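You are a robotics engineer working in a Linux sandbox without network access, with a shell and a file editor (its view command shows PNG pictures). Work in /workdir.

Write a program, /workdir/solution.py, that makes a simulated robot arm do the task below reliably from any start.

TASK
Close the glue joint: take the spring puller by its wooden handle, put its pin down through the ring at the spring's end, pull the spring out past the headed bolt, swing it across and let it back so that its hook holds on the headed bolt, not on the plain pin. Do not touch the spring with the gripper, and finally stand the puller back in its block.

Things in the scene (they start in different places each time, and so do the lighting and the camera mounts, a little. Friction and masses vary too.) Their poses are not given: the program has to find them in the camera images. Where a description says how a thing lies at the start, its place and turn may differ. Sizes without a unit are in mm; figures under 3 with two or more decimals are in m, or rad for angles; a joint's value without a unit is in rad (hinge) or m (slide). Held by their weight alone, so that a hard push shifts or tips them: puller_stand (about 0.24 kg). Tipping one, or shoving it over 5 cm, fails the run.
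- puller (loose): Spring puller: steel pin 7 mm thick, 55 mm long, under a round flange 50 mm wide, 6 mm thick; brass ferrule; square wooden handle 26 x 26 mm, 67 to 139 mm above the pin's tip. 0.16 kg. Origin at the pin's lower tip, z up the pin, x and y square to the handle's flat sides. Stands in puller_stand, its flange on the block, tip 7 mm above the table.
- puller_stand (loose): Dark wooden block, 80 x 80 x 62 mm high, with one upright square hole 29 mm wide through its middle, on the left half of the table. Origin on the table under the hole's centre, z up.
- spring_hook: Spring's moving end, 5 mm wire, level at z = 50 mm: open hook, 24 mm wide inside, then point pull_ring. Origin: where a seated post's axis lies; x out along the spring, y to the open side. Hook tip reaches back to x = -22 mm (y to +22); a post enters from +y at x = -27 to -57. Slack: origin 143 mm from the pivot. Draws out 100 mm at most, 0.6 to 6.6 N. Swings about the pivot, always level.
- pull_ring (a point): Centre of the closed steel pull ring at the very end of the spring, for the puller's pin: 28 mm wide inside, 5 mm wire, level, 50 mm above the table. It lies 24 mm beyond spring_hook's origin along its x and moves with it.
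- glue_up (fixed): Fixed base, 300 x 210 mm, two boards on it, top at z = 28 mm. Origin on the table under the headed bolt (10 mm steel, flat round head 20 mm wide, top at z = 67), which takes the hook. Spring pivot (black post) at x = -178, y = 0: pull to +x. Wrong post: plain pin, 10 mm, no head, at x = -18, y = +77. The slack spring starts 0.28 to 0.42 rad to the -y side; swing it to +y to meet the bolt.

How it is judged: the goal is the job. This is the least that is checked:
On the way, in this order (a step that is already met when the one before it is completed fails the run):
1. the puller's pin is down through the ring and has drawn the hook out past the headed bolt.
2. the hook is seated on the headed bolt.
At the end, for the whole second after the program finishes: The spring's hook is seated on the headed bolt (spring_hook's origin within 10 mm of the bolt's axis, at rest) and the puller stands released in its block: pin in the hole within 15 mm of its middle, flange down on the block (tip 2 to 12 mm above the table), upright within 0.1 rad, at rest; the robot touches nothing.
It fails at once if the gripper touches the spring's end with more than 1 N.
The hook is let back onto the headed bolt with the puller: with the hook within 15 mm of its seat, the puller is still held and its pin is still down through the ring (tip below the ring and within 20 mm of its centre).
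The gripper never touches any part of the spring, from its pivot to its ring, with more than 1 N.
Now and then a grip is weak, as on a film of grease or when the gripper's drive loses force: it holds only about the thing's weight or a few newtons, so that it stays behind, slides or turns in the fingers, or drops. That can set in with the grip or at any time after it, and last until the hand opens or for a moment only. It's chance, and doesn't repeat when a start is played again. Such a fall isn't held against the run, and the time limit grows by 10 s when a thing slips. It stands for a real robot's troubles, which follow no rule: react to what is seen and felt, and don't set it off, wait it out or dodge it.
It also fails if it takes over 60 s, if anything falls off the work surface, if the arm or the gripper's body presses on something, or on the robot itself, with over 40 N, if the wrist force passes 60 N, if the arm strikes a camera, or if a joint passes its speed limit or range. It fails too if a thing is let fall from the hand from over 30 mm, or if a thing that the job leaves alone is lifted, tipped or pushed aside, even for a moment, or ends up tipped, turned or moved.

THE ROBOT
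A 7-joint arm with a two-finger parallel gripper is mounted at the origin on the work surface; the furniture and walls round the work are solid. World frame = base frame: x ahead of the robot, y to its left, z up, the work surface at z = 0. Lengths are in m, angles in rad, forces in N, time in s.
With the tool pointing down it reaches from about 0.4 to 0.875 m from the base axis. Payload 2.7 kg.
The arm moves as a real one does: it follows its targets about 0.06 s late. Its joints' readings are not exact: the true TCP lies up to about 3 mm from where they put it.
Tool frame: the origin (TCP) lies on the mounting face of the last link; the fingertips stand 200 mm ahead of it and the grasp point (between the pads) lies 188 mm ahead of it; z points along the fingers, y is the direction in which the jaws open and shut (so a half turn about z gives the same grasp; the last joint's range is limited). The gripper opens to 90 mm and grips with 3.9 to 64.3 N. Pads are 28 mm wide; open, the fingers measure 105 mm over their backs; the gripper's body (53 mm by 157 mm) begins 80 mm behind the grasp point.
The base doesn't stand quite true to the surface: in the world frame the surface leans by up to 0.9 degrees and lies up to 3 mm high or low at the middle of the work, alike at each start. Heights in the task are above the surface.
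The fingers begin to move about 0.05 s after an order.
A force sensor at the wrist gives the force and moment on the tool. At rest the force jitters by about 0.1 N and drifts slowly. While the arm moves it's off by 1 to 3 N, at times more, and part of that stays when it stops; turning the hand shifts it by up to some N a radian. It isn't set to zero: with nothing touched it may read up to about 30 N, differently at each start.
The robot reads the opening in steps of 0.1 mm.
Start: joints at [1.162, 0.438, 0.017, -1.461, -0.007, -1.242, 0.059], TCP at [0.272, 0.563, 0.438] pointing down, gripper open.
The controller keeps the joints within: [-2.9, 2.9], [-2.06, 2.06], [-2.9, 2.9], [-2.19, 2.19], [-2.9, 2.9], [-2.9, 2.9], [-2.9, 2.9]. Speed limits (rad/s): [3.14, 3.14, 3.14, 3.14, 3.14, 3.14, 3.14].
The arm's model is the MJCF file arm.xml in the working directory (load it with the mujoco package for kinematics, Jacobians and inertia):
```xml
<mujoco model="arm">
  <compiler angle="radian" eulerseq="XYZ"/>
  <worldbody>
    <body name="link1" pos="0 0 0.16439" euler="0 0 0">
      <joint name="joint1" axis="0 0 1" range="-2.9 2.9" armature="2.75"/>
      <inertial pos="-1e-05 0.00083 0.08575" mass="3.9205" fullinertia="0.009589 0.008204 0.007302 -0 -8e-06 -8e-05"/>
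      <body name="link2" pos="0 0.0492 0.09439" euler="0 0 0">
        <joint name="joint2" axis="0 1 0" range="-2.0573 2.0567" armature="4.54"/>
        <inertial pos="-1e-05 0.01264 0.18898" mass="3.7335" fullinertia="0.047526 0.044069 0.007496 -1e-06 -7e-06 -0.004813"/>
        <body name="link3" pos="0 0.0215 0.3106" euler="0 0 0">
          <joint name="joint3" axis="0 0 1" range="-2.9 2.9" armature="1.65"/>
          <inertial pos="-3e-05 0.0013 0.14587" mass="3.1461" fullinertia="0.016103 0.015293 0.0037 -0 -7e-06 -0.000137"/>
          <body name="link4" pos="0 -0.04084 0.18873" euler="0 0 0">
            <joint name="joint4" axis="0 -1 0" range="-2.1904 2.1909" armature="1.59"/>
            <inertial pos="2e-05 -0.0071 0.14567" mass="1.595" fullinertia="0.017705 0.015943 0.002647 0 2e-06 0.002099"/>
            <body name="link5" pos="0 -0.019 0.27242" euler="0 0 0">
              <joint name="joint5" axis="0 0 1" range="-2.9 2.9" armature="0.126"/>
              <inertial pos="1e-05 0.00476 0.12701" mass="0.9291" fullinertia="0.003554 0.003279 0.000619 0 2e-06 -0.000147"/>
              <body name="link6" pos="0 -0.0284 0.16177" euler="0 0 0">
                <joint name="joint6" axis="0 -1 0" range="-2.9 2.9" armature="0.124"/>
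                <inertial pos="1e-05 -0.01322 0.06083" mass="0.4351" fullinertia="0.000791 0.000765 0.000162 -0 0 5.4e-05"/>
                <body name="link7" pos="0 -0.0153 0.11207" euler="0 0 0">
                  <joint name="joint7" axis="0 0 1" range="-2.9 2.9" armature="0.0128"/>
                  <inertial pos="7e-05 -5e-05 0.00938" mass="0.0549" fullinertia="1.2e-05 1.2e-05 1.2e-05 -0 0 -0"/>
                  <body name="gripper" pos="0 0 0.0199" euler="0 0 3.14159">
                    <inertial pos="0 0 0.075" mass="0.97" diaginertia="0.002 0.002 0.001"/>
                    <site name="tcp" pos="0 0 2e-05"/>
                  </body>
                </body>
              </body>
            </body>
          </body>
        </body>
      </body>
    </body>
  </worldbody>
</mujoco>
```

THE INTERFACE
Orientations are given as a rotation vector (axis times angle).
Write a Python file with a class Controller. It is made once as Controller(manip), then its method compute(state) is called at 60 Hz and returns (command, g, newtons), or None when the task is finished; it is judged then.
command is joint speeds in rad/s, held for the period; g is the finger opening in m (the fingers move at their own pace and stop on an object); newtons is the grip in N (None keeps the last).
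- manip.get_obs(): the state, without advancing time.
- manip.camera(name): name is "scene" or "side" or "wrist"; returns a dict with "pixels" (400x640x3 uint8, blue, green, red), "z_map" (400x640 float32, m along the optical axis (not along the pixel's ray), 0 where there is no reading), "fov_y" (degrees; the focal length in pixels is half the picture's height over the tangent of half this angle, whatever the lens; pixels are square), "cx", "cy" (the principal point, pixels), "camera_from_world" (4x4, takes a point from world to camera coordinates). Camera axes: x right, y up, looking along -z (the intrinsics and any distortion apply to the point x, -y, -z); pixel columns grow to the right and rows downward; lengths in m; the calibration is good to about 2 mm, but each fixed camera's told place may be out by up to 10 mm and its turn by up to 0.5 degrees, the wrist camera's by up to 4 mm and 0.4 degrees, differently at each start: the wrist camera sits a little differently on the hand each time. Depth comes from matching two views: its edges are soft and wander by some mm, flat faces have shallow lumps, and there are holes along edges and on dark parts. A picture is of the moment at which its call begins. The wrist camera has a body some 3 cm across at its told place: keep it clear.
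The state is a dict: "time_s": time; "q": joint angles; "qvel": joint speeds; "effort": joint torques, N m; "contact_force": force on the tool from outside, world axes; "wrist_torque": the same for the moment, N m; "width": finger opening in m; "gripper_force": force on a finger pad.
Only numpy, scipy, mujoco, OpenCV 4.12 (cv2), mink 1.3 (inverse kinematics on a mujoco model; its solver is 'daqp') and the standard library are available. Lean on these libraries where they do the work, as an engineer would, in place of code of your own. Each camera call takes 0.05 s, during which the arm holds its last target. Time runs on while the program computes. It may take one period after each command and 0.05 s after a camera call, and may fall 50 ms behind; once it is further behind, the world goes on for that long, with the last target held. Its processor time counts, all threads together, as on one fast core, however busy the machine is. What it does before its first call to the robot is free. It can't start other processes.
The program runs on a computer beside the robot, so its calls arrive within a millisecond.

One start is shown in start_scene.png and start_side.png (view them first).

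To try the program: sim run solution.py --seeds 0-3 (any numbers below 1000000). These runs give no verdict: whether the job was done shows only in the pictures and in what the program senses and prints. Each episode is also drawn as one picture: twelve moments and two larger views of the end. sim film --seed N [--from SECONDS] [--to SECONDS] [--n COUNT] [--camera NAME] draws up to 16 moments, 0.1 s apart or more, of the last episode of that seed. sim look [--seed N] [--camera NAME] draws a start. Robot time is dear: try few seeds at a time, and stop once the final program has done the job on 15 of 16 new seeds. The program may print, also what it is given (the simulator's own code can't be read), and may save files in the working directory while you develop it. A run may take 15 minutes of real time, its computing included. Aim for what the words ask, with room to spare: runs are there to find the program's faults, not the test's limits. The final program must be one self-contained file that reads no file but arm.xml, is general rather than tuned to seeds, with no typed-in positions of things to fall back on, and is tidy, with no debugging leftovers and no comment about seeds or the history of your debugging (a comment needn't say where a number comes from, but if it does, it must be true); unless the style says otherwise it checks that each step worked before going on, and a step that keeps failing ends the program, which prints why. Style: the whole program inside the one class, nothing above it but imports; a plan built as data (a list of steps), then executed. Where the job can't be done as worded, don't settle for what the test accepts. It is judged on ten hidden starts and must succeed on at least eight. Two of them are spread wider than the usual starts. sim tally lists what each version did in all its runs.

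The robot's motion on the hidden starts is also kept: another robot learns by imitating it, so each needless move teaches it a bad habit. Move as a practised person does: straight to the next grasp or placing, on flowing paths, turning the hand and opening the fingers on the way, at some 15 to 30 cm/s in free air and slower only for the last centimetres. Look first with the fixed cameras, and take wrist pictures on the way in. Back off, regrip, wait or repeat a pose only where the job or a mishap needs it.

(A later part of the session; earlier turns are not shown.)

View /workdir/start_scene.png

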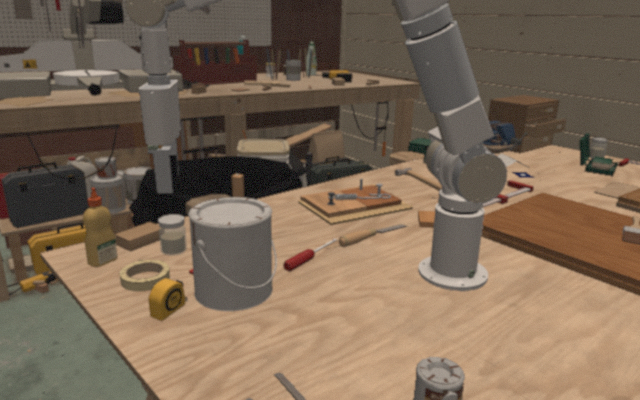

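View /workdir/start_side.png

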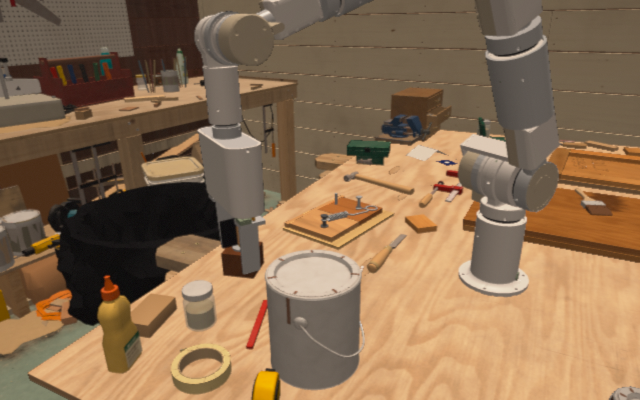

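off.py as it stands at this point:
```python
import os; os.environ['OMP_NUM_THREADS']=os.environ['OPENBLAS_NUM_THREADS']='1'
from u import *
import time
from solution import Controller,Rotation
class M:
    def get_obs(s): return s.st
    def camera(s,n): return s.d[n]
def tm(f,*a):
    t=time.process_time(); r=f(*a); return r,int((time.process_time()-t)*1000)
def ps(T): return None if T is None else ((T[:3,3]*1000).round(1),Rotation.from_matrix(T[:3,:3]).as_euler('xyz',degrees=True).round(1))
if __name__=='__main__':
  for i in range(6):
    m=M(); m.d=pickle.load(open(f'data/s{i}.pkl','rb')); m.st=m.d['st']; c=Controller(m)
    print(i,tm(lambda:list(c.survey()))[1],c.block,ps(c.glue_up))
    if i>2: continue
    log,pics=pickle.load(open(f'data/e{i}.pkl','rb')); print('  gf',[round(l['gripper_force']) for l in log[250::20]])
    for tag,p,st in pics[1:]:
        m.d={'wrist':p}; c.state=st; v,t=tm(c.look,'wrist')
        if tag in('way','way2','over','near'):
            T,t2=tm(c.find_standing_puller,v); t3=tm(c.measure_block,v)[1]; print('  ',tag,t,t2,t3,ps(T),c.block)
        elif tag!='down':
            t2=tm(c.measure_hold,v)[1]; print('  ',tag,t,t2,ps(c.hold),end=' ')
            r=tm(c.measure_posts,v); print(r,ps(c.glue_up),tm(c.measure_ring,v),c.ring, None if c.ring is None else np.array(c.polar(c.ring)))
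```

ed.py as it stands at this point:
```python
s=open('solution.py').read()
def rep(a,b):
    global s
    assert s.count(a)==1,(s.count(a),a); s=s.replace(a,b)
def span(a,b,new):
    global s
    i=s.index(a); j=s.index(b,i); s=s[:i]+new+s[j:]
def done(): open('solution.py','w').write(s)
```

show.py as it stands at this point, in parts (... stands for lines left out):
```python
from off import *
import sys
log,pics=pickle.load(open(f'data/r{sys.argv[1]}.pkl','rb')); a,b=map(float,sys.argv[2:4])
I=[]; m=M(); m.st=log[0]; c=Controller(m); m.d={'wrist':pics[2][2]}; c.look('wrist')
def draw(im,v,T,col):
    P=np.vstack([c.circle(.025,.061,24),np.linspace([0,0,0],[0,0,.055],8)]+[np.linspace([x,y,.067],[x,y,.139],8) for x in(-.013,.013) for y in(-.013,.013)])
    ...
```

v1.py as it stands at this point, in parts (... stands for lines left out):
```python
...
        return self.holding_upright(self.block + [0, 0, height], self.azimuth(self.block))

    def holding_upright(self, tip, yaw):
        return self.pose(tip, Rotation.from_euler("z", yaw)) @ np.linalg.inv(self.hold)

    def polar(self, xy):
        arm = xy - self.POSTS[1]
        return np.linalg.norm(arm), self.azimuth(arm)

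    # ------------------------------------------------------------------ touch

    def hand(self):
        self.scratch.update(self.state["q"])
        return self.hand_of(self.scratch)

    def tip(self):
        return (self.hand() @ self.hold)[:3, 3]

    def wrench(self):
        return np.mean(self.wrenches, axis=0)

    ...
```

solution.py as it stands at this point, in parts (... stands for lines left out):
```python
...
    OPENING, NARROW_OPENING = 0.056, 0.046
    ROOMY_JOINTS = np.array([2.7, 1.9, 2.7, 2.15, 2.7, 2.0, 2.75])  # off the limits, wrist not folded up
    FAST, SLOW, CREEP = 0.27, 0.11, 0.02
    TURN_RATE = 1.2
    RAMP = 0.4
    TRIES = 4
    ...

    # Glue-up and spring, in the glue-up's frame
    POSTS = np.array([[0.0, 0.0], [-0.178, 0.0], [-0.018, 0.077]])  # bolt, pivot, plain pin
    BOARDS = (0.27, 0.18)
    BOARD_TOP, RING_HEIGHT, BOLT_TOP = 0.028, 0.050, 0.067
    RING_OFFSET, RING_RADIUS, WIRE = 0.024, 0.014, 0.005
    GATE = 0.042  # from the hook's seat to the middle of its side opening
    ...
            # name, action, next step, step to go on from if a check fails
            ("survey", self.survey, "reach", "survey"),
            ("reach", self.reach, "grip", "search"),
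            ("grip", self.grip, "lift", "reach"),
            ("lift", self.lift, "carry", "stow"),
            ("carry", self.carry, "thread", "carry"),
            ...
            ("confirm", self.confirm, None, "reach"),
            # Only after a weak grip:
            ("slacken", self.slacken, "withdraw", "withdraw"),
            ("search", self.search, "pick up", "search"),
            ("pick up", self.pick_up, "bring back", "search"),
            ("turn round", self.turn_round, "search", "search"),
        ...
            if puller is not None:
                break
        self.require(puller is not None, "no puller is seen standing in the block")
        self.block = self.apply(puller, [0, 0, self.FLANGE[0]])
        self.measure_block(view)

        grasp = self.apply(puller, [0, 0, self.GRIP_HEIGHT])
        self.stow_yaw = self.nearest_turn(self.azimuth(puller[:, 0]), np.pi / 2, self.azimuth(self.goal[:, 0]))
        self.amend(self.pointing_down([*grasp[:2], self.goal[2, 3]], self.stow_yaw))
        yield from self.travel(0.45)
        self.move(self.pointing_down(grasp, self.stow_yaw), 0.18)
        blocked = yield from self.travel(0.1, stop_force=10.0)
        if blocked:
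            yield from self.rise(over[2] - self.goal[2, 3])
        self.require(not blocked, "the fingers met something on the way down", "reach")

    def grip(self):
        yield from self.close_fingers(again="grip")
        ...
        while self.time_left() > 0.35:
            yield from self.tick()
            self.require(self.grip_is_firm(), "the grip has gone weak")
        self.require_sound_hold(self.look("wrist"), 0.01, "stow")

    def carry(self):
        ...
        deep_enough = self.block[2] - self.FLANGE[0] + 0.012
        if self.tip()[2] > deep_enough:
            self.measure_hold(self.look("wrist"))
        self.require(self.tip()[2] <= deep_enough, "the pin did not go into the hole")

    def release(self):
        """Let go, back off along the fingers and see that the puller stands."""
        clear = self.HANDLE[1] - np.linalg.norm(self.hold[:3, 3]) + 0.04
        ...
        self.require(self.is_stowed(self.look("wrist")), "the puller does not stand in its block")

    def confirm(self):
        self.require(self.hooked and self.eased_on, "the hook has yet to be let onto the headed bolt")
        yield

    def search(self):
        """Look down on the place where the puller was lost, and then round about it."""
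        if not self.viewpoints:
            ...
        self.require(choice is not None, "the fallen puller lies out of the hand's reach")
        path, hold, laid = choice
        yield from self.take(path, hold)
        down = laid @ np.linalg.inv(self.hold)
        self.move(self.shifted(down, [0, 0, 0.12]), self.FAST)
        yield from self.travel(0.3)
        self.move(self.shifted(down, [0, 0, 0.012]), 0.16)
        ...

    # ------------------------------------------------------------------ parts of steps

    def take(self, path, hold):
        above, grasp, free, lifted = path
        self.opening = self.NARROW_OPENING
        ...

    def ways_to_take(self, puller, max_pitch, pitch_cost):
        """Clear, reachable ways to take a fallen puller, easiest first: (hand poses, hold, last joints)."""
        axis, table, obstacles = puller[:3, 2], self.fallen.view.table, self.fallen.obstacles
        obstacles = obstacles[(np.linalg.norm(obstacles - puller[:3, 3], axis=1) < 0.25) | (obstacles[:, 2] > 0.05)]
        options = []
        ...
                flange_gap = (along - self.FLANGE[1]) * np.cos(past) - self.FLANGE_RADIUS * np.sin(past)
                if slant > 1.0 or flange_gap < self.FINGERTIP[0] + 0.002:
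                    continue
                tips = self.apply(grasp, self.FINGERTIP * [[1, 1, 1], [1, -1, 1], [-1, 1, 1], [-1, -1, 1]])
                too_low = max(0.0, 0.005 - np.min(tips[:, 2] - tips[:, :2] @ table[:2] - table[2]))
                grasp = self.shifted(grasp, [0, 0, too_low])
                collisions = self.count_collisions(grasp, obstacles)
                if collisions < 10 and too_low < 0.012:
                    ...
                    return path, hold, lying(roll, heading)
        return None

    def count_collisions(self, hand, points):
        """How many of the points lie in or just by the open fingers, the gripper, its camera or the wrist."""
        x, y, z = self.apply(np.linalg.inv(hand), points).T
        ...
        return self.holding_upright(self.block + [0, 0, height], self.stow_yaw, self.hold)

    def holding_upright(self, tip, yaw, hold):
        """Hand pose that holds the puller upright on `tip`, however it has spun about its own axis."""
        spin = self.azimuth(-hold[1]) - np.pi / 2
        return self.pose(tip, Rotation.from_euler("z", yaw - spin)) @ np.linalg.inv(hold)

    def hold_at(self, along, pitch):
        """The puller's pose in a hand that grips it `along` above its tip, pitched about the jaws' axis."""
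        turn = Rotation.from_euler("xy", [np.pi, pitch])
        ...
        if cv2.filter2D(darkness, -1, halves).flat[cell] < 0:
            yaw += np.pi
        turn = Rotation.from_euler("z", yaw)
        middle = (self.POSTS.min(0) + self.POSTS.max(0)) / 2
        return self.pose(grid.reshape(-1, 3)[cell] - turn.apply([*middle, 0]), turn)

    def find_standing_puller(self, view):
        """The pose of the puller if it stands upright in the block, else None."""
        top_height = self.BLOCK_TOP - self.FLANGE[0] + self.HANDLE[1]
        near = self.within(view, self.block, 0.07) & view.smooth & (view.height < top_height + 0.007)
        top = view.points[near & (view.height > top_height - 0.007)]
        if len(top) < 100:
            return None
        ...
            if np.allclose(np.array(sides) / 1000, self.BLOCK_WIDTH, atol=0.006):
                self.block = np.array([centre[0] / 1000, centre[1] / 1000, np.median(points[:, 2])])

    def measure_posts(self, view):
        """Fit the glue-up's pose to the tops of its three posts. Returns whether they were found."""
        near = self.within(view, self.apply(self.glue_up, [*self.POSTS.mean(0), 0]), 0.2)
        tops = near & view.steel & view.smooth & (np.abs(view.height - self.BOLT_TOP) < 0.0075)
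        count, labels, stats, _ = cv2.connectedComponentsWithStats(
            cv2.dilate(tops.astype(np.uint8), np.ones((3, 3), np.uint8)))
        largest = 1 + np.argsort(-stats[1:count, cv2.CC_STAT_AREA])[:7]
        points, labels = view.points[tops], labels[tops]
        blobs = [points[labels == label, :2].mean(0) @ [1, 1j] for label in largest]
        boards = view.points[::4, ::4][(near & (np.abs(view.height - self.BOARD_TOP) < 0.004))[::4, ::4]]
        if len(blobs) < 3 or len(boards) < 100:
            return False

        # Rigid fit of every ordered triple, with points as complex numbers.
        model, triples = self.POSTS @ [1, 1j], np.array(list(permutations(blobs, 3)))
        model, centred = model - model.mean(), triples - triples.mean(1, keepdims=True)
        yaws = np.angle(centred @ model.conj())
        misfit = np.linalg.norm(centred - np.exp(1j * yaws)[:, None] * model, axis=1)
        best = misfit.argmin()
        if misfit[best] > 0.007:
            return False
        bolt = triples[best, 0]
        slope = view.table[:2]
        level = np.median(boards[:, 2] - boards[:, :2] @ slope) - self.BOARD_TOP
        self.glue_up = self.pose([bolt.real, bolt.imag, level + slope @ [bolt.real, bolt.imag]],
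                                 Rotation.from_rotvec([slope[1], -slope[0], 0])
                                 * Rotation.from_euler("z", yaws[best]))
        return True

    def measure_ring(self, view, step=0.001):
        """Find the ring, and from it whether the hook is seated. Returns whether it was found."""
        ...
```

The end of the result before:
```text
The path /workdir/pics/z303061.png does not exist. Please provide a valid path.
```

```bash
cd /workdir; wc -l solution.py; grep -o "def [a-z_]*" solution.py | sort | uniq -d; sed -i "s/m.d={'wrist':pics\[2\]\[2\]}; c.look('wrist')/m.d={p[0]:p[2] for p in pics[:3]}; list(c.survey())/" show.py; python show.py 303061 7 41 14.9 15.9 4
python - <<'E'
from off import *
import glob
for f in glob.glob('data/r[0-9]*.pkl'):
  log,pics=pickle.load(open(f,'rb')); m=M(); m.st=log[0]; c=Controller(m); m.d={p[0]:p[2] for p in pics[:3]}; list(c.survey())
  n,tag,p,st,S=pics[3]; m.d={'wrist':p}; c.state=st; v=c.look('wrist'); T=c.find_standing_puller(v)
  l=[l for l in log if l['tag']=='lift'][0]; c.state=l; H=c.hand(); h=[p[4]['hold'] for p in pics if p[1]=='carry'][0]
  G=pics[-1][4]['glue_up']
  print(f,ps(T),'view yaw %.0f grasp yaw %.0f'%(ps(v.hand)[1][2],ps(H)[1][2]),(c.apply(np.linalg.inv(H),T[:3,3])*1000).round(),(h[:3,3]*1000).round(),(l['contact_force']-log[0]['contact_force']).round(), ps(np.linalg.inv(G)@c.glue_up)[0], ps(np.linalg.inv(G)@c.glue_up)[1][2])
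E
```

View /workdir/pics/z303061.png

```text
1051 solution.py
def __init__
8 1048 (array([392.1,  -5.4,   6.3]), array([-69.5,  45. ,  75.4])) [1.]
10 803 (array([ 483.4, -210.8,   25.5]), array([-169.7,   82.3,   68. ])) [0.8187]
11 957 (array([ 484.6, -200. ,   26.7]), array([-175.6,   82.4,   64.9])) [1.]
14.91 turn round [ 435. -293.   16.] v0.00 r392 th-0.16 [ 0.1  0.  -2.7] [-0.26 -0.17  0.01] 30.6 47.7
14.97 turn round [ 435. -293.   14.] v0.02 r392 th-0.16 [ 0.1  0.  -2.1] [-0.25 -0.17  0.01] 30.6 47.7
15.04 turn round [ 435. -293.   14.] v0.01 r392 th-0.16 [ 0.2  0.1 -2.3] [-0.25 -0.17  0.01] 30.6 47.7
15.11 turn round [ 435. -293.   13.] v0.01 r392 th-0.16 [ 0.2  0.1 -1.4] [-0.23 -0.15  0.01] 30.6 48.2
15.18 search     [ 435. -293.   13.] v0.00 r392 th-0.16 [-0.1  0.  -0.9] [-0.2  -0.14  0.02] 30.6 48.5
15.24 search     [ 435. -293.   13.] v0.00 r392 th-0.16 [-1.6  0.8 -0.2] [-0.05  0.15  0.04] 31.1 10.3
15.31 search     [ 435. -293.   13.] v0.01 r392 th-0.16 [-10.5   3.9  13.5] [1.06 2.27 0.25] 36.2 7.2
15.38 search     [ 432. -291.   14.] v0.05 r391 th-0.17 [-20.2   1.2  35.7] [1.13 4.69 0.62] 43.3 17.4
15.44 search     [ 430. -290.   14.] v0.04 r390 th-0.18 [-22.5   4.   44.4] [1.98 5.26 0.66] 48.5 21.9
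15.51 search     [ 429. -290.   15.] v0.01 r390 th-0.18 [-21.9   2.5  39.5] [1.62 5.2  0.69] 49.8 19.8
15.57 search     [ 430. -290.   15.] v0.01 r390 th-0.18 [-11.    0.7  11.9] [0.46 2.34 0.32] 50.2 6.2
15.64 search     [ 431. -290.   17.] v0.04 r390 th-0.17 [-1.5  0.3 -0.5] [-0.11 -0.1   0.03] 50.4 0.0
15.71 search     [ 431. -290.   23.] v0.10 r390 th-0.17 [-1.6 -0.7  0.1] [-0.15 -0.15  0.01] 50.6 0.0
15.78 search     [ 431. -289.   35.] v0.18 r389 th-0.18 [-0.8 -0.5 -0.2] [-0.13 -0.14 -0.  ] 50.6 0.0
15.84 search     [ 432. -289.   49.] v0.21 r389 th-0.17 [ 1.4  0.2 -0.2] [-0.14 -0.15  0.  ] 50.6 0.0
data/r290737.pkl (array([532.4, 312.6,   5. ]), array([ 0. ,  0. , 60.7])) view yaw 50 grasp yaw 61 [-0. -2. 94.] [-0.  0. 96.] [ 1. -1.  2.] [-12.  -19.8   3.3] 0.6
data/r308198.pkl (array([499.4, 325.7,   5.7]), array([ 0. ,  0. , 57.4])) view yaw 52 grasp yaw 57 [-1. -2. 94.] [-2.  1. 96.] [ 0. -0.  3.] [-2.5 -4.6  5. ] 2.7
data/r331877.pkl (array([506. , 279. ,   3.5]), array([ 0. ,  0. , 46.9])) view yaw 49 grasp yaw 47 [-1. -2. 94.] [-2.  0. 95.] [ 0. -1.  3.] [-21.4 -21.4   2.6] -1.3
data/r291303.pkl (array([612.6, 355. ,   5.7]), array([ 0. ,  0. , 65.2])) view yaw 48 grasp yaw 65 [-1. -2. 94.] [ 1.  1. 94.] [0. 0. 2.] [-25.3 -24.2   0.4] 0.6
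data/r303061.pkl (array([429.8, 271.8,   2.4]), array([0., 0., 2.])) view yaw 51 grasp yaw 2 [-2.  1. 94.] [-2.  0. 94.] [-1.  1.  5.] [ -5.8 -30.7   0. ] -1.4
data/r302994.pkl (array([477.8, 271.4,   7.8]), array([ 0. ,  0. , 64.9])) view yaw 50 grasp yaw 65 [-1. -1. 94.] [-1. -2. 96.] [ 0. -0.  4.] [ -4.6 -26.7   5.3] 0.5
data/r334284.pkl (array([542.1, 226.1,   4.4]), array([0. , 0. , 2.8])) view yaw 43 grasp yaw 3 [-2. -0. 94.] [-9.  0. 93.] [-0. -1.  3.] [-22.8 -24.9   1.4] 0.2
data/r294880.pkl (array([547.9, 348.7,   4.2]), array([ 0. ,  0. , 23.7])) view yaw 50 grasp yaw 24 [-2. -1. 93.] [-4. -1. 94.] [0. 0. 0.] [ -9.1 -21.1   3.8] 5.1
data/r310031.pkl (array([502.9, 366.8,   6. ]), array([ 0. ,  0. , 86.5])) view yaw 54 grasp yaw -4 [-2. -0. 94.] [-2.  0. 93.] [-1.  1.  3.] [-17.7 -29.5   1.9] -1.6
data/r283107.pkl (array([606. , 350.6,   4.5]), array([ 0. ,  0. , 21.2])) view yaw 48 grasp yaw 21 [-2. -1. 93.] [ 0.  2. 94.] [ 1. -0. -0.] [-14.3 -33.4   0.9] -1.8
data/r309661.pkl (array([609.7, 357.5,  -0.2]), array([0. , 0. , 3.3])) view yaw 48 grasp yaw 3 [-2. -0. 94.] [-4.  0. 94.] [1. 1. 2.] [-11.4 -22.3   3. ] 0.8
data/r329356.pkl (array([515.2, 285.5,   2.9]), array([ 0. ,  0. , 69.6])) view yaw 48 grasp yaw 70 [-1. -2. 94.] [-4.  0. 93.] [-0.  0.  4.] [ -8.7 -19.1   1.5] -0.6
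```

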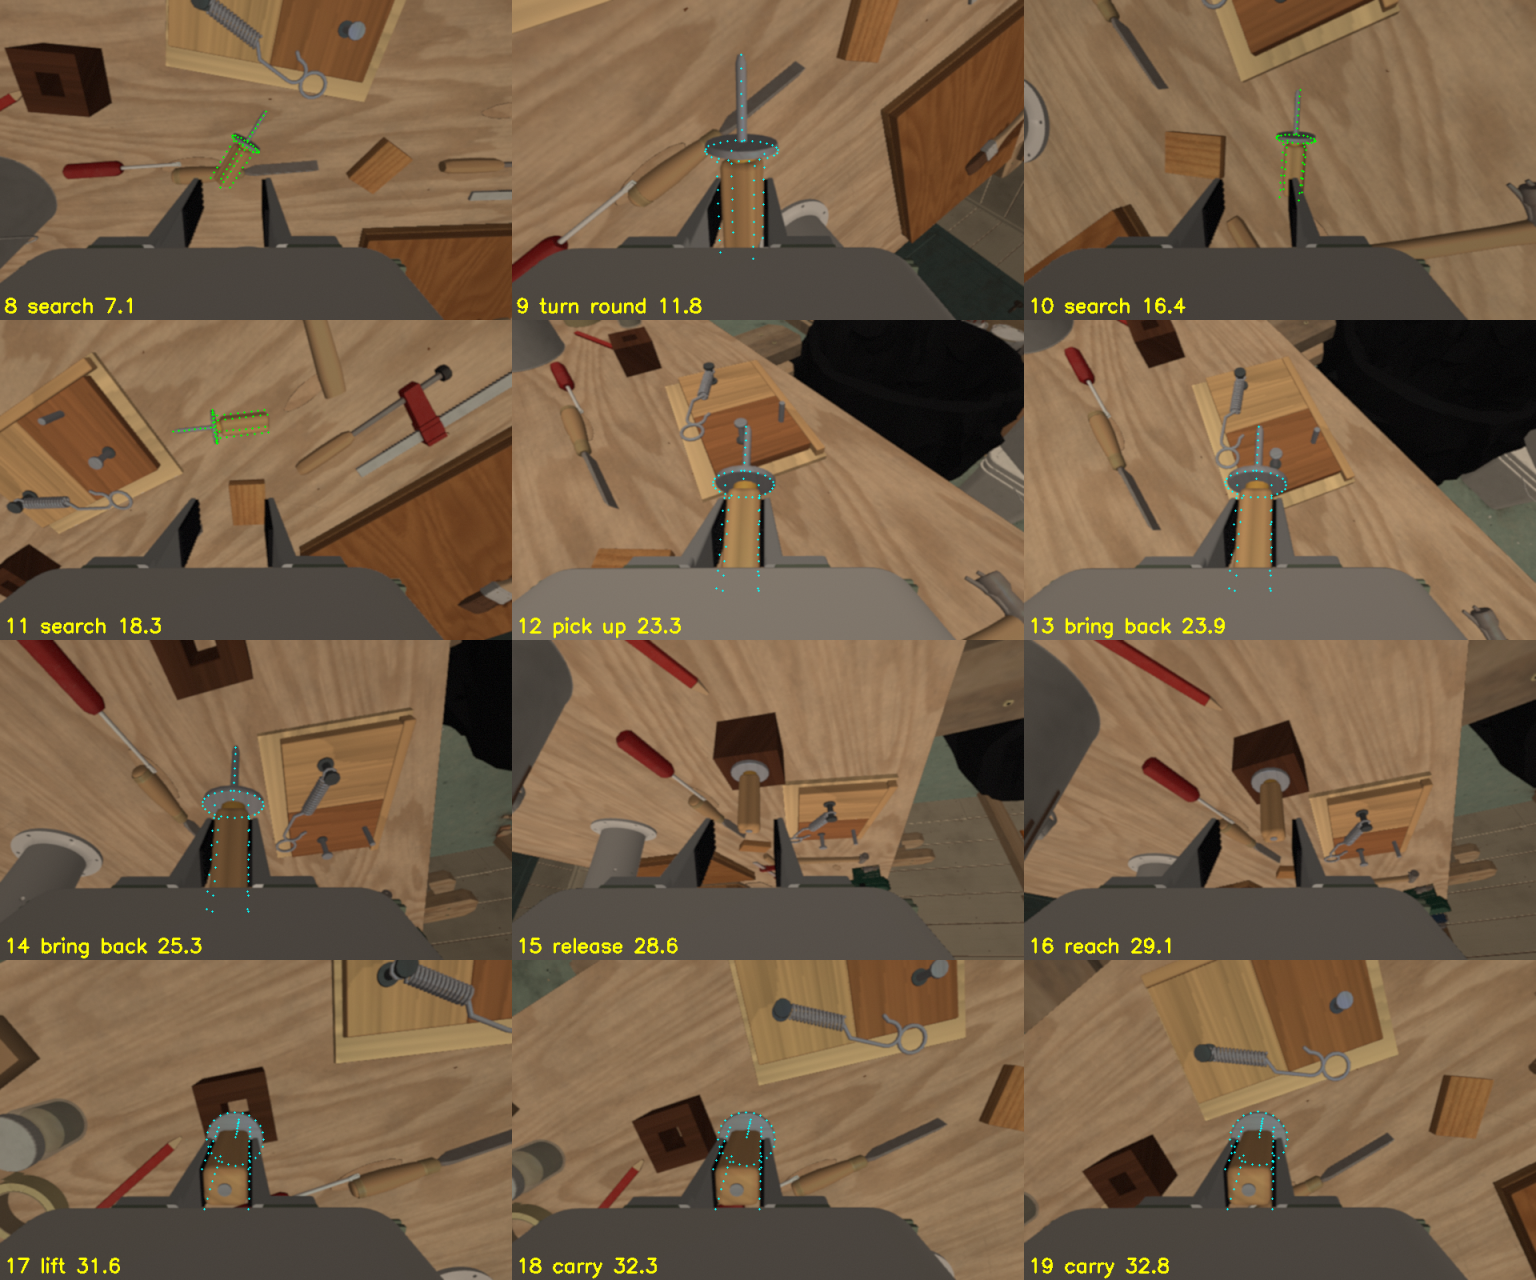

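```bash
cd /workdir; python - <<'E'
from ed import *
# lay down with level jaws
rep("        down = laid @ np.linalg.inv(self.hold)\n","        down = laid @ np.linalg.inv(self.unspun(self.hold))\n        down = self.shifted(down, [0, 0, self.table_shortfall(down)])\n")
span('        """Hand pose that holds the puller upright','    def hold_at','''        return self.pose(tip, Rotation.from_euler("z", yaw)) @ np.linalg.inv(self.unspun(hold))

    def unspun(self, hold):
        """The hold without the puller's spin about its own pin, which matters to no placing."""
        return hold @ self.pose([0, 0, 0], Rotation.from_euler("z", self.azimuth(-hold[1]) - np.pi / 2))

''')
span('                tips = self.apply(grasp, self.FINGERTIP','                grasp = self.shifted(grasp, [0, 0, too_low','''                too_low = self.table_shortfall(grasp)
''')
rep("axis, table, obstacles = puller[:3, 2], self.fallen.view.table, self.fallen.obstacles","axis, obstacles = puller[:3, 2], self.fallen.obstacles")
rep('''    def count_collisions''','''    def table_shortfall(self, hand):
        """How far the hand must be raised for its open fingertips to stay clear of the table."""
        table = self.fallen.view.table
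        tips = self.apply(hand, self.FINGERTIP * [[1, 1, 1], [1, -1, 1], [-1, 1, 1], [-1, -1, 1]])
        return max(0.0, 0.006 - np.min(tips[:, 2] - tips[:, :2] @ table[:2] - table[2]))

    def count_collisions''')
# posts
span('    def measure_posts','        slope = view.table[:2]','''    def measure_posts(self, view):
        """Fit the glue-up's pose to the tops of its posts. Returns whether they were found."""
        near = self.within(view, self.apply(self.glue_up, [*self.BOARDS_MIDDLE, 0]), 0.2)
        tops = near & view.steel & view.smooth & (np.abs(view.height - self.BOLT_TOP) < 0.0075)
        _, labels, stats, _ = cv2.connectedComponentsWithStats(
            cv2.dilate(tops.astype(np.uint8), np.ones((3, 3), np.uint8)))
        cut_off = np.r_[labels[0], labels[:, 0], labels[:, -1]]
        largest = 1 + np.argsort(-stats[1:, cv2.CC_STAT_AREA])[:7]
        points, labels = view.points[tops][:, :2] @ [1, 1j], labels[tops]  # as complex numbers
        blobs = [points[labels == label] for label in largest if label not in cut_off]
        heads = [blob for blob in blobs if blob.std() > 0.0042]
        boards = view.points[::4, ::4][(near & (np.abs(view.height - self.BOARD_TOP) < 0.004))[::4, ::4]]

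        # All three posts fix the pose; the two headed ones will do if they agree with the last estimate.
        match = self.match_posts(blobs, 3, np.pi) or self.match_posts(heads, 2, 0.2)
        if match is None or len(boards) < 100:
            return False
        bolt, yaw = match
''')
rep('"z", yaws[best]))\n        return True\n','''"z", yaw))
        return True

    def match_posts(self, blobs, count, yaw_tolerance):
        """The bolt's place and the glue-up's yaw from the blobs that fit the first `count` posts, or None."""
        if len(blobs) < count:
            return None
        orders = np.array(list(permutations([blob.mean() for blob in blobs], count)))
        model = self.POSTS[:count] @ [1, 1j]
        model, centred = model - model.mean(), orders - orders.mean(1, keepdims=True)
        yaws = np.angle(centred @ model.conj())
        misfit = np.abs(centred - np.exp(1j * yaws)[:, None] * model).max(1)
        misfit[np.cos(yaws - self.azimuth(self.glue_up[:, 0])) < np.cos(yaw_tolerance)] = np.inf
        best = misfit.argmin()
        return (orders[best, 0], yaws[best]) if misfit[best] < 0.0015 * count else None
''')
rep('''        middle = (self.POSTS.min(0) + self.POSTS.max(0)) / 2
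''','')
rep("[*middle, 0]","[*self.BOARDS_MIDDLE, 0]")
rep("    BOARDS = (0.27, 0.18)\n","    BOARDS, BOARDS_MIDDLE = (0.27, 0.18), (-0.1, 0.015)  # both boards together, roughly\n")
rep("TURN_RATE = 1.2","TURN_RATE = 1.4")
span('        self.block = self.apply(puller, [0, 0, self.FLANGE[0]])\n        self.measure_block','        blocked = yield from self.travel(0.1,','''        self.block = self.apply(puller, [0, 0, self.FLANGE[0]])
        self.measure_block(view)

        # Of the handle's four sides, prefer one that also turns the hand towards the spring.
        self.stow_yaw = self.nearest_turn(self.azimuth(puller[:, 0]), np.pi / 2, self.azimuth(self.goal[:, 0]) - 0.3)
        self.amend(self.pointing_down([*puller[:2, 3], self.goal[2, 3]], self.stow_yaw))
        yield from self.travel(0.45)
        self.move(self.pointing_down(self.apply(puller, [0, 0, self.GRIP_HEIGHT]), self.stow_yaw), 0.18)
        yield from self.travel_to_within(0.07)
        puller = self.find_standing_puller(self.look("wrist"))
        if puller is not None:
            self.amend(self.pointing_down(self.apply(puller, [0, 0, self.GRIP_HEIGHT]), self.stow_yaw))
''')
rep("0.07) & view.smooth & (view.height < top_height + 0.007)\n","0.07) & view.smooth & (view.height < top_height + 0.007)\n")
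rep("view.points[near & (view.height > top_height - 0.007)]","view.points[near & (view.height > top_height - 0.007) & ~view.steel & (view.shade > 0.3)]")
rep('self.look("wrist"), 0.01, "stow")','self.look("wrist"), 0.012, "stow")')
rep('''deep_enough, "the pin did not go into the hole")
''','''deep_enough, "the pin did not go into the hole")
        return None if aslant or self.joint_is_closed() else "regrip"
''')
rep("self.require(self.hooked and self.eased_on,","self.require(self.joint_is_closed(),")
rep('''    def search(self):''','''    def regrip(self):
        """Let go of the stowed puller and bring the open fingers back to their place on its handle."""
        self.measure_hold(self.look("wrist"))
        grasp = [*self.tip()[:2], self.block[2] - self.FLANGE[0] + self.GRIP_HEIGHT]
        self.opening = self.OPENING
        yield from self.open_fingers()
        self.move(self.pointing_down(grasp, self.stow_yaw), self.SLOW)
        yield from self.travel(0.1, stop_force=10.0)

    def search(self):''')
rep('''    def take(self''','''    def joint_is_closed(self):
        return self.hooked and self.eased_on

    def take(self''')
rep('''            ("search", self.search''','''            ("regrip", self.regrip, "grip", "search"),
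            ("search", self.search''')
rep('("grip", self.grip, "lift", "reach")','("grip", self.grip, "lift", "search")')
done()
E
cat > chk.py <<'E'
from off import *
import glob
for f in sorted(glob.glob('data/r[0-9]*.pkl')):
  log,pics=pickle.load(open(f,'rb')); m=M(); m.st=log[0]; c=Controller(m); m.d={p[0]:p[2] for p in pics[:3]}; list(c.survey()); G=pics[-1][4]['glue_up']; mp=c.match_posts; o=[]
  for n,tag,p,st,S in [p for p in pics if p[1]=='carry'][:2]:
    m.d={'wrist':p}; c.state=st; v=c.look('wrist')
    for two in (1,0):
      c.match_posts=(lambda b,n,t: None if n==3 else mp(b,n,t)) if two else mp
      ok=c.measure_posts(v); e=ps(np.linalg.inv(G)@c.glue_up); o.append('%.0f,%.0f,%.1f'%(*e[0][:2],e[1][2]) if ok else 'no')
    o.append('ring' if ok and c.measure_ring(v) else 'noring')
  print(f,ps(G)[0],ps(G)[1][2],*o)
E
python chk.py; sed -n 1,480p solution.py
```

```text
data/r283107.pkl [ 514.1 -219.    -2.8] -100.2 -0,-0,-0.4 -0,-0,-0.2 ring 0,-1,-0.5 0,-1,-0.3 ring
data/r290737.pkl [ 498.2 -127.9   -3.1] -98.1 -2,0,-0.1 -2,0,-0.2 ring -1,-0,-0.1 -1,-0,-0.1 ring
data/r291303.pkl [ 456.4 -164.3   -1.4] -75.1 no no noring -1,0,-0.7 -1,0,-0.4 ring
data/r294880.pkl [544.6 -70.4  -4.2] -93.4 -1,1,-0.1 -1,1,-0.1 ring -0,-0,-0.2 -0,-0,0.0 ring
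data/r302994.pkl [493.5 -73.6  -2.2] -75.1 -4,1,-0.3 -4,1,0.1 ring -4,-1,-0.3 -4,-1,-0.3 ring
data/r303061.pkl [520.2 -92.3  -5.9] -96.1 -0,-3,0.1 -0,-3,0.1 ring 1,-4,-0.1 1,-4,-0.1 ring
data/r308198.pkl [504.2 -66.5  -2.9] -100.2 -1,0,-0.2 -1,0,-0.3 ring -1,-1,-0.2 -1,-1,-0.3 ring
data/r309661.pkl [ 550.6 -177.8   -8.5] -98.3 -2,2,-0.2 -2,2,-0.1 ring -1,1,0.2 -1,1,0.3 ring
data/r310031.pkl [ 563.1 -166.1   -3.3] -82.1 -0,1,0.3 -0,1,0.3 ring -0,-0,-0.1 -0,-0,-0.1 ring
data/r329356.pkl [ 525.2 -168.3   -5.1] -69.4 0,-2,-0.4 0,-2,-0.5 ring -1,-3,-0.5 -1,-3,-0.4 ring
data/r331877.pkl [ 487.7 -198.9   -5. ] -91.6 -4,2,-0.2 -4,2,-0.3 ring -3,2,-0.4 -3,2,-0.4 ring
data/r334284.pkl [ 449.5 -142.2   -3.3] -88.6 -1,1,-0.3 -1,1,-0.0 ring -0,-0,-0.2 -0,-0,-0.1 ring
from collections import Counter, deque
from itertools import islice, permutations, product
from types import SimpleNamespace

import cv2
import mink
import mujoco
import numpy as np
from scipy.optimize import least_squares
from scipy.spatial import KDTree
from scipy.spatial.transform import Rotation


class Controller:
    """Hooks a spring onto a headed bolt with a spring puller, then puts the puller back.

    Poses are 4x4 matrices. The "hand" frame is the tool frame shifted to the grasp point.
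    Steps are generators that yield once per control period. They raise Mishap when a check fails,
    and may return the name of a step to skip to.
    """

    class Mishap(Exception):
        """A failed check; `resume` names the step to go on from, in place of the plan's choice."""

        def __init__(self, why, resume=None):
            super().__init__(why)
            self.resume = resume

    # Robot
    DT = 1 / 60
    GRASP_DEPTH = 0.188
    FINGERTIP = np.array([0.014, 0.03, 0.012])  # its outer corner, at the narrow opening
    REACH = (0.35, 0.88)
    GRIP_FORCE, FULL_FORCE = 50.0, 64.0
    OPENING, NARROW_OPENING = 0.056, 0.046
    ROOMY_JOINTS = np.array([2.7, 1.9, 2.7, 2.15, 2.7, 2.0, 2.75])  # off the limits, wrist not folded up
    FAST, SLOW, CREEP = 0.27, 0.11, 0.02
    TURN_RATE = 1.4
    RAMP = 0.4
    TRIES = 4

    # Puller (heights above its tip) and block
    PIN_RADIUS, FLANGE_RADIUS, HANDLE_HALF = 0.0035, 0.025, 0.013
    FLANGE = (0.055, 0.061)
    HANDLE = (0.067, 0.139)
    GRIP_HEIGHT = 0.092
    BLOCK_WIDTH, BLOCK_TOP = 0.080, 0.062

    # Glue-up and spring, in the glue-up's frame
    POSTS = np.array([[0.0, 0.0], [-0.178, 0.0], [-0.018, 0.077]])  # bolt, pivot, plain pin
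    BOARDS, BOARDS_MIDDLE = (0.27, 0.18), (-0.1, 0.015)  # both boards together, roughly
    BOARD_TOP, RING_HEIGHT, BOLT_TOP = 0.028, 0.050, 0.067
    RING_OFFSET, RING_RADIUS, WIRE = 0.024, 0.014, 0.005
    GATE = 0.042  # from the hook's seat to the middle of its side opening
    SWING_FROM = -0.26  # spring angle at which the hook's tip still passes well beside the bolt
    PULL_HEIGHT, CARRY_HEIGHT = 0.036, 0.105  # of the pin's tip
    SEARCH_HEIGHT = 0.21  # of the hand
    SLACK_RING, BESIDE_SPRING = (0.167, -0.35), (0.12, -0.9)  # radius and angle about the pivot

    def __init__(self, manip):
        self.manip = manip
        self.plan = [
            # name, action, next step, step to go on from if a check fails
            ("survey", self.survey, "reach", "survey"),
            ("reach", self.reach, "grip", "search"),
            ("grip", self.grip, "lift", "search"),
            ("lift", self.lift, "carry", "stow"),
            ("carry", self.carry, "thread", "carry"),
            ("thread", self.thread, "draw", "withdraw"),
            ("draw", self.draw, "swing", "draw"),
            ("swing", self.swing, "let back", "swing"),
            ("let back", self.let_back, "withdraw", "let back"),
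            ("withdraw", self.withdraw, "bring back", "withdraw"),
            ("bring back", self.bring_back, "stow", "withdraw"),
            ("stow", self.stow, "release", "withdraw"),
            ("release", self.release, "confirm", "search"),
            ("confirm", self.confirm, None, "reach"),
            # Only after a weak grip:
            ("slacken", self.slacken, "withdraw", "withdraw"),
            ("regrip", self.regrip, "grip", "search"),
            ("search", self.search, "pick up", "search"),
            ("pick up", self.pick_up, "bring back", "search"),
            ("turn round", self.turn_round, "search", "search"),
        ]

        self.model = mujoco.MjModel.from_xml_path("arm.xml")
        self.model.site("tcp").pos[2] += self.GRASP_DEPTH
        self.model.site("tcp").sameframe = 0
        self.commanded = mink.Configuration(self.model)
        self.scratch = mink.Configuration(self.model)
        self.tool_task = mink.FrameTask("tcp", "site", position_cost=1.0, orientation_cost=0.15)
        self.posture_task = mink.PostureTask(self.model, cost=[0, 0, 0.02, 0, 0, 0, 0])
        self.posture_task.set_target(np.zeros(7))
        self.limits = [
            mink.ConfigurationLimit(self.model, min_distance_from_limits=0.03),
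            mink.VelocityLimit(self.model, {f"joint{i}": 2.2 for i in range(1, 8)}),
        ]

        self.state = manip.get_obs()
        self.commanded.update(self.state["q"])
        self.goal = self.hand()  # where the hand will be once all strokes have ended
        self.strokes = []
        self.opening = self.state["width"]
        self.squeeze = self.GRIP_FORCE
        self.wrenches = deque(maxlen=4)

        self.tables = {}  # the table's plane and colour, as each camera last saw it
        self.clutter = None  # points on the tall things round the work
        self.block = None  # centre of the hole's mouth
        self.glue_up = None  # pose
        self.ring = None  # xy in the glue-up's frame
        self.hold = None  # the puller's pose in the hand, while it is held
        self.stow_yaw = None
        self.fallen = None  # a fallen puller's pose, and the view it was found in
        self.viewpoints = []
        self.slack_moment = None
        self.spring_angle = None
        self.hooked = False  # the hook was last seen or felt on the bolt
        self.eased_on = False  # it was let back onto the bolt with the puller
        self.steps = self.execute()

    # ------------------------------------------------------------------ execution

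    def compute(self, state):
        self.state = state
        self.wrenches.append(np.r_[state["contact_force"], state["wrist_torque"]])
        try:
            next(self.steps)
        except StopIteration:
            return None
        for stroke in self.strokes:
            stroke.left -= self.DT
        self.strokes = [stroke for stroke in self.strokes if stroke.left > 0]
        return self.ik_step(self.commanded, self.reference(), self.DT), self.opening, self.squeeze

    def execute(self):
        steps = {name: rest for name, *rest in self.plan}
        failures = Counter()
        name = self.plan[0][0]
        while name is not None:
            action, following, fallback = steps[name]
            try:
                following = (yield from action()) or following
            except self.Mishap as mishap:
                self.brake()
                failures[name] += 1
                if failures[name] >= self.TRIES:
                    print(f"Giving up: '{name}' failed {self.TRIES} times: {mishap}")
                    while self.strokes:
                        yield
                    return
                following = mishap.resume or fallback
                print(f"{self.state['time_s']:.1f} s, '{name}': {mishap}; going on from '{following}'")
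            name = following
        print("Done: the hook is on the headed bolt and the puller stands in its block.")

    def require(self, condition, why, resume=None):
        if not condition:
            raise self.Mishap(why, resume)

    # ------------------------------------------------------------------ steps

    def survey(self):
        """Find the puller and the glue-up roughly before moving."""
        yield
        views = [self.look(name) for name in ("scene", "side", "wrist")]
        self.block = self.spot_block(views)
        self.glue_up = self.spot_glue_up(views)
        self.clutter = np.vstack([self.pick(view, view.smooth & (view.height > 0.075) & (view.height < 0.2)
                                            & self.within(view, self.block, 0.5)
                                            & ~self.within(view, self.block, 0.1), 1000)[0] for view in views])

    def reach(self):
        """Fly to the standing puller, measure it on the way and come down round its handle."""
        handle_top = self.HANDLE[1] - self.FLANGE[0]
        self.opening = self.OPENING
        over = self.block + [0, 0, handle_top + 0.05]
        arrived = np.linalg.norm(self.goal[:3, 3] - over) < 0.04 and self.goal[2, 2] < -0.99
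        if not arrived:
            self.move(self.pointing_down(over, self.azimuth(over)), self.FAST)
        for distance in (0.18, 0.09, 0.0):
            yield from self.travel_to_within(distance)
            yield from self.travel(0.9)
            view = self.look("wrist")
            puller = self.find_standing_puller(view)
            if puller is not None:
                break
        self.require(puller is not None, "no puller is seen standing in the block")
        self.block = self.apply(puller, [0, 0, self.FLANGE[0]])
        self.measure_block(view)

        # Of the handle's four sides, prefer one that also turns the hand towards the spring.
        self.stow_yaw = self.nearest_turn(self.azimuth(puller[:, 0]), np.pi / 2, self.azimuth(self.goal[:, 0]) - 0.3)
        self.amend(self.pointing_down([*puller[:2, 3], self.goal[2, 3]], self.stow_yaw))
        yield from self.travel(0.45)
        self.move(self.pointing_down(self.apply(puller, [0, 0, self.GRIP_HEIGHT]), self.stow_yaw), 0.18)
        yield from self.travel_to_within(0.07)
        puller = self.find_standing_puller(self.look("wrist"))
        if puller is not None:
            self.amend(self.pointing_down(self.apply(puller, [0, 0, self.GRIP_HEIGHT]), self.stow_yaw))
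        blocked = yield from self.travel(0.1, stop_force=10.0)
        if blocked:
            yield from self.rise(over[2] - self.goal[2, 3])
        self.require(not blocked, "the fingers met something on the way down", "reach")

    def grip(self):
        yield from self.close_fingers(again="grip")
        self.hold = self.hold_at(self.GRIP_HEIGHT, 0.0)

    def lift(self):
        """Draw the pin out of the block, and see that the puller comes along before moving off."""
        self.move(self.shifted(self.goal, [0, 0, self.CARRY_HEIGHT]), 0.22)
        while self.time_left() > 0.35:
            yield from self.tick()
            self.require(self.grip_is_firm(), "the grip has gone weak")
        self.require_sound_hold(self.look("wrist"), 0.012, "stow")

    def carry(self):
        """Bring the pin over the ring, measuring the posts and the ring on the way."""
        self.stow_yaw = self.azimuth(self.block)
        expected = self.SLACK_RING if self.ring is None else self.polar(self.ring)
        self.move(self.over_spring(*expected, self.CARRY_HEIGHT), self.FAST)
        seen = False
        for distance in (0.21, 0.1):
            yield from self.travel_to_within(distance)
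            seen |= yield from self.aim_at_ring()
        if not seen:
            self.move(self.over_spring(*self.BESIDE_SPRING, self.CARRY_HEIGHT + 0.03), self.FAST)
            yield from self.travel()
            seen = yield from self.aim_at_ring()
        self.require(seen, "the posts and the ring are not all seen")
        yield from self.travel(0.35)

    def thread(self):
        """Put the pin down through the ring."""
        radius, self.spring_angle = self.polar(self.ring)
        self.move(self.over_spring(radius, self.spring_angle, self.PULL_HEIGHT), self.SLOW)
        blocked = yield from self.travel(0.12, stop_force=7.0)
        if blocked:
            yield from self.withdraw()
        self.require(not blocked, "the pin did not go down through the ring", "carry")
        self.require(self.grip_is_firm(), "the grip has gone weak")
        self.slack_moment = self.wrench()[3:]

    def draw(self):
        """Pull the spring out until the hook's side opening is level with the bolt."""
        self.spring_angle = 0.0 if self.hooked else min(self.SWING_FROM, self.spring_angle + 0.1)
        yield from self.pull(0.3)

    def swing(self):
        """Swing the drawn spring across, so that the bolt enters the hook from the side."""
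        self.spring_angle = 0.0
        yield from self.pull(0.2)

    def let_back(self):
        """Ease the spring back until the bolt takes its pull and the pin stands free in the ring."""
        radius, _ = self.polar([self.RING_OFFSET, 0.0])
        yield from self.lead_ring(radius, 0.0, 0.07, 0.55)
        eased = self.tension() > 1.2
        yield from self.travel(0.05)
        self.hooked = self.tension() < 1.2
        self.require(self.hooked, "the bolt did not take the spring's pull", "draw")
        self.require(eased, "the spring came off the pin", "withdraw")
        self.eased_on = True

    def slacken(self):
        """Lead the spring back to where it lies slack, so that the puller can be gripped afresh."""
        if self.pin_polar()[1] > -0.08:
            return "let back"
        radius, _ = self.SLACK_RING
        self.move(self.over_spring(radius, self.SWING_FROM, self.PULL_HEIGHT), self.SLOW)
        yield from self.travel()

    def withdraw(self):
        """Lift until the pin's tip is seen to be clear of the posts and the block."""
        for _ in range(2):
            missing = self.glue_up[2, 3] + self.CARRY_HEIGHT - (self.goal @ self.hold)[2, 3]
            if missing > 0.015:
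                yield from self.rise(missing)
                self.measure_hold(self.look("wrist"))

    def bring_back(self):
        """Carry the puller over its block, checking the hook and the hole on the way."""
        height = self.CARRY_HEIGHT - self.BLOCK_TOP
        self.move(self.over_block(height), self.FAST)
        checks = [(0.1, self.measure_block)]
        if self.ring is not None and self.distance_left() > 0.3:
            checks.insert(0, (self.distance_left() - 0.09, self.measure_ring))
        for distance, measure in checks:
            yield from self.travel_to_within(distance)
            view = self.look("wrist")
            self.measure_hold(view)
            measure(view)
            self.require((self.goal @ self.hold)[2, 3] > self.block[2] + 0.015, "the puller has slid down")
            self.amend(self.over_block(height))
        yield from self.travel(0.3)

    def stow(self):
        """Lower the pin into the hole until the flange is felt on the block."""
        aslant = self.goal[2, 2] > -0.95
        self.move(self.over_block(0.008 - self.FLANGE[0]), 0.07 if aslant else 0.13)
        blocked = yield from self.travel(0.3, stop_force=7.0)
        if not blocked:
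            self.move(self.over_block(-0.004 - self.FLANGE[0]), self.CREEP)
            yield from self.travel(stop_force=4.0)
        deep_enough = self.block[2] - self.FLANGE[0] + 0.012
        if self.tip()[2] > deep_enough:
            self.measure_hold(self.look("wrist"))
        self.require(self.tip()[2] <= deep_enough, "the pin did not go into the hole")
        return None if aslant or self.joint_is_closed() else "regrip"

    def release(self):
        """Let go, back off along the fingers and see that the puller stands."""
        clear = self.HANDLE[1] - np.linalg.norm(self.hold[:3, 3]) + 0.04
        yield from self.open_fingers()
        self.move(self.shifted(self.goal, self.goal[:3, 2] * clear / min(self.goal[2, 2], -0.7)), self.FAST)
        yield from self.travel(0.05)
        self.require(self.is_stowed(self.look("wrist")), "the puller does not stand in its block")

    def confirm(self):
        self.require(self.joint_is_closed(), "the hook has yet to be let onto the headed bolt")
        yield

    def regrip(self):
        """Let go of the stowed puller and bring the open fingers back to their place on its handle."""
        self.measure_hold(self.look("wrist"))
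        grasp = [*self.tip()[:2], self.block[2] - self.FLANGE[0] + self.GRIP_HEIGHT]
        self.opening = self.OPENING
        yield from self.open_fingers()
        self.move(self.pointing_down(grasp, self.stow_yaw), self.SLOW)
        yield from self.travel(0.1, stop_force=10.0)

    def search(self):
        """Look down on the place where the puller was lost, and then round about it."""
        if not self.viewpoints:
            lost = self.pointing_down([*self.goal[:2, 3], self.SEARCH_HEIGHT], self.azimuth(self.goal[:, 3]))
            self.viewpoints = [self.advanced(lost, [0, 0, higher], -inward * lost[:3, 1])
                               for inward, higher in ((0.25, 0.02), (0.55, 0.06), (0.0, 0.1), (0.3, 0.14))]
        yield from self.open_fingers()
        yield from self.rise(max(0.0, 0.19 - self.goal[2, 3]))
        view = self.look("wrist")
        if not self.is_stowed(view):
            self.move(self.viewpoints.pop(0), self.FAST, at_least=1.0)
            yield from self.travel()
            view = self.look("wrist")
        if self.measure_posts(view):
            self.measure_ring(view)
        if self.is_stowed(view):
            self.viewpoints = []
            return "confirm"
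        puller = self.find_fallen_puller(view)
        self.require(puller is not None, "the puller is not seen")
        self.viewpoints = []
        points, steel = self.pick(view, view.smooth & (view.height > 0.008) & (view.height < 0.18), 12000)
        others = points[self.misfit(puller, points, steel, view.eye) > 0.007]
        self.fallen = SimpleNamespace(pose=puller, view=view, obstacles=np.vstack([others, self.clutter]))

    def pick_up(self):
        """Take the fallen puller with the hand aslant, so that it can be stood in its block."""
        choice = self.plan_standing_up(self.fallen.pose)
        self.require(choice is not None, "the puller cannot be stood up from the way it lies", "turn round")
        path, hold, self.stow_yaw = choice
        yield from self.take(path, hold)

    def turn_round(self):
        """Take the fallen puller from above and lay it where and how it can be stood up."""
        choice = self.plan_turning_round()
        self.require(choice is not None, "the fallen puller lies out of the hand's reach")
        path, hold, laid = choice
        yield from self.take(path, hold)
        down = laid @ np.linalg.inv(self.unspun(self.hold))
        down = self.shifted(down, [0, 0, self.table_shortfall(down)])
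        self.move(self.shifted(down, [0, 0, 0.12]), self.FAST)
        yield from self.travel(0.3)
        self.move(self.shifted(down, [0, 0, 0.012]), 0.16)
        if not (yield from self.travel(0.3, stop_force=7.0)):
            self.move(down, self.CREEP)
            yield from self.travel(stop_force=4.0)

    # ------------------------------------------------------------------ parts of steps

    def joint_is_closed(self):
        return self.hooked and self.eased_on

    def take(self, path, hold):
        above, grasp, free, lifted = path
        self.opening = self.NARROW_OPENING
        self.move(above, self.FAST)
        yield from self.travel(0.25)
        self.move(self.shifted(grasp, -0.015 * grasp[:3, 2]), 0.16)
        blocked = yield from self.travel(0.3, stop_force=10.0)
        self.require(not blocked, "the fingers met something on the way down")
        self.move(grasp, 0.04)
        yield from self.travel(stop_force=6.0)
        yield from self.close_fingers(again="search", on_corners_too=True)
        self.hold = hold
        for goal, speed in ((free, self.SLOW), (lifted, self.FAST)):
            self.move(goal, speed)
            yield from self.travel(self.RAMP)
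        self.measure_hold(self.look("wrist"))

    def close_fingers(self, again, on_corners_too=False):
        """Close on the handle; if the grip is weak, open and go on from the step `again`."""
        self.opening, self.squeeze = 0.0, self.GRIP_FORCE
        widths = deque(maxlen=round(0.3 / self.DT))
        firm = 0
        for _ in range(round(2.0 / self.DT)):
            yield
            widths.append(self.state["width"])
            firm = firm + 1 if self.is_on_flats() and self.grip_is_firm() else 0
            if firm >= 3 or (len(widths) == widths.maxlen and np.ptp(widths) < 0.0003):
                break
        on_corners = 2 * self.HANDLE_HALF < self.state["width"] < 2.9 * self.HANDLE_HALF
        on_handle = self.is_on_flats() or (on_corners_too and on_corners)
        if not (on_handle and self.grip_is_firm()):
            yield from self.open_fingers()
            self.require(on_handle, "the fingers did not close squarely on the handle")
            raise self.Mishap("the grip is weak", again)

    def open_fingers(self):
        self.hold = None
        if self.opening == 0.0:
            self.opening = max(self.NARROW_OPENING, self.state["width"] + 0.02)
        for _ in range(round(1.0 / self.DT)):
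            if self.state["width"] > self.opening - 0.009:
                return
            yield

    def rise(self, height):
        self.move(self.shifted(self.goal, [0, 0, height]), 0.2)
        yield from self.travel(0.27)

    def aim_at_ring(self):
        """Steer for the ring if a new picture shows it and the posts. Returns whether it did."""
        view = self.look("wrist")
        self.require_sound_hold(view, 0.006, "withdraw")
        yield
        seen = self.measure_posts(view) and self.measure_ring(view)
        if seen:
            self.amend(self.over_spring(*self.polar(self.ring), self.CARRY_HEIGHT))
        return seen

    def require_sound_hold(self, view, tolerance, resume):
        self.require(self.measure_hold(view) < tolerance, "the puller slid in the fingers", resume)
        self.require(self.grip_is_firm(), "the grip has gone weak", resume)

    def pull(self, time_left):
        """Take the ring out to its full draw at the spring angle, making up for any slide in the fingers."""
        yield from self.lead_ring(self.drawn_radius(), self.spring_angle, self.SLOW, time_left, pry_limit=0.003)
        self.require(self.tension() > 1.5, "no pull of the spring is felt", "withdraw")
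        before = self.hold
        if self.measure_hold(self.look("wrist")) < 0.004:
            self.hold = before
        else:
            yield from self.lead_ring(self.drawn_radius(), self.spring_angle, self.SLOW, time_left)

    def lead_ring(self, radius, angle, speed, time_left, pry_limit=np.inf):
        """Move the pin in the ring, minding that it does not snag and that the jaws are not pried open."""
        start = self.pin_polar()
        self.move(self.over_spring(radius, angle, self.PULL_HEIGHT), speed)
        while self.time_left() > time_left:
            yield from self.tick()
            self.require(self.state["width"] < 2 * self.HANDLE_HALF + pry_limit,
                         "the spring is prying the fingers open", "slacken")
            if np.linalg.norm(self.pin_force()) > 10.0 or self.tension() < -3.0:
                self.halt()
                self.measure_hold(self.look("wrist"))
                self.move(self.over_spring(*start, self.PULL_HEIGHT), self.SLOW)
                yield from self.travel()
                raise self.Mishap("the pin snagged")

    def ways_to_take(self, puller, max_pitch, pitch_cost):
        """Clear, reachable ways to take a fallen puller, easiest first: (hand poses, hold, last joints)."""
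        axis, obstacles = puller[:3, 2], self.fallen.obstacles
        obstacles = obstacles[(np.linalg.norm(obstacles - puller[:3, 3], axis=1) < 0.25) | (obstacles[:, 2] > 0.05)]
        options = []
        for side, roll in product(np.arange(4) * np.pi / 2, (0.0, -0.35, 0.35)):
            rolled = self.advanced(puller, 0.0, (side + roll) * axis)
            for along, pitch in product((0.097, 0.112, 0.127), np.arange(-max_pitch, max_pitch + 0.01, 0.2)):
                hold = self.hold_at(along, pitch)
```

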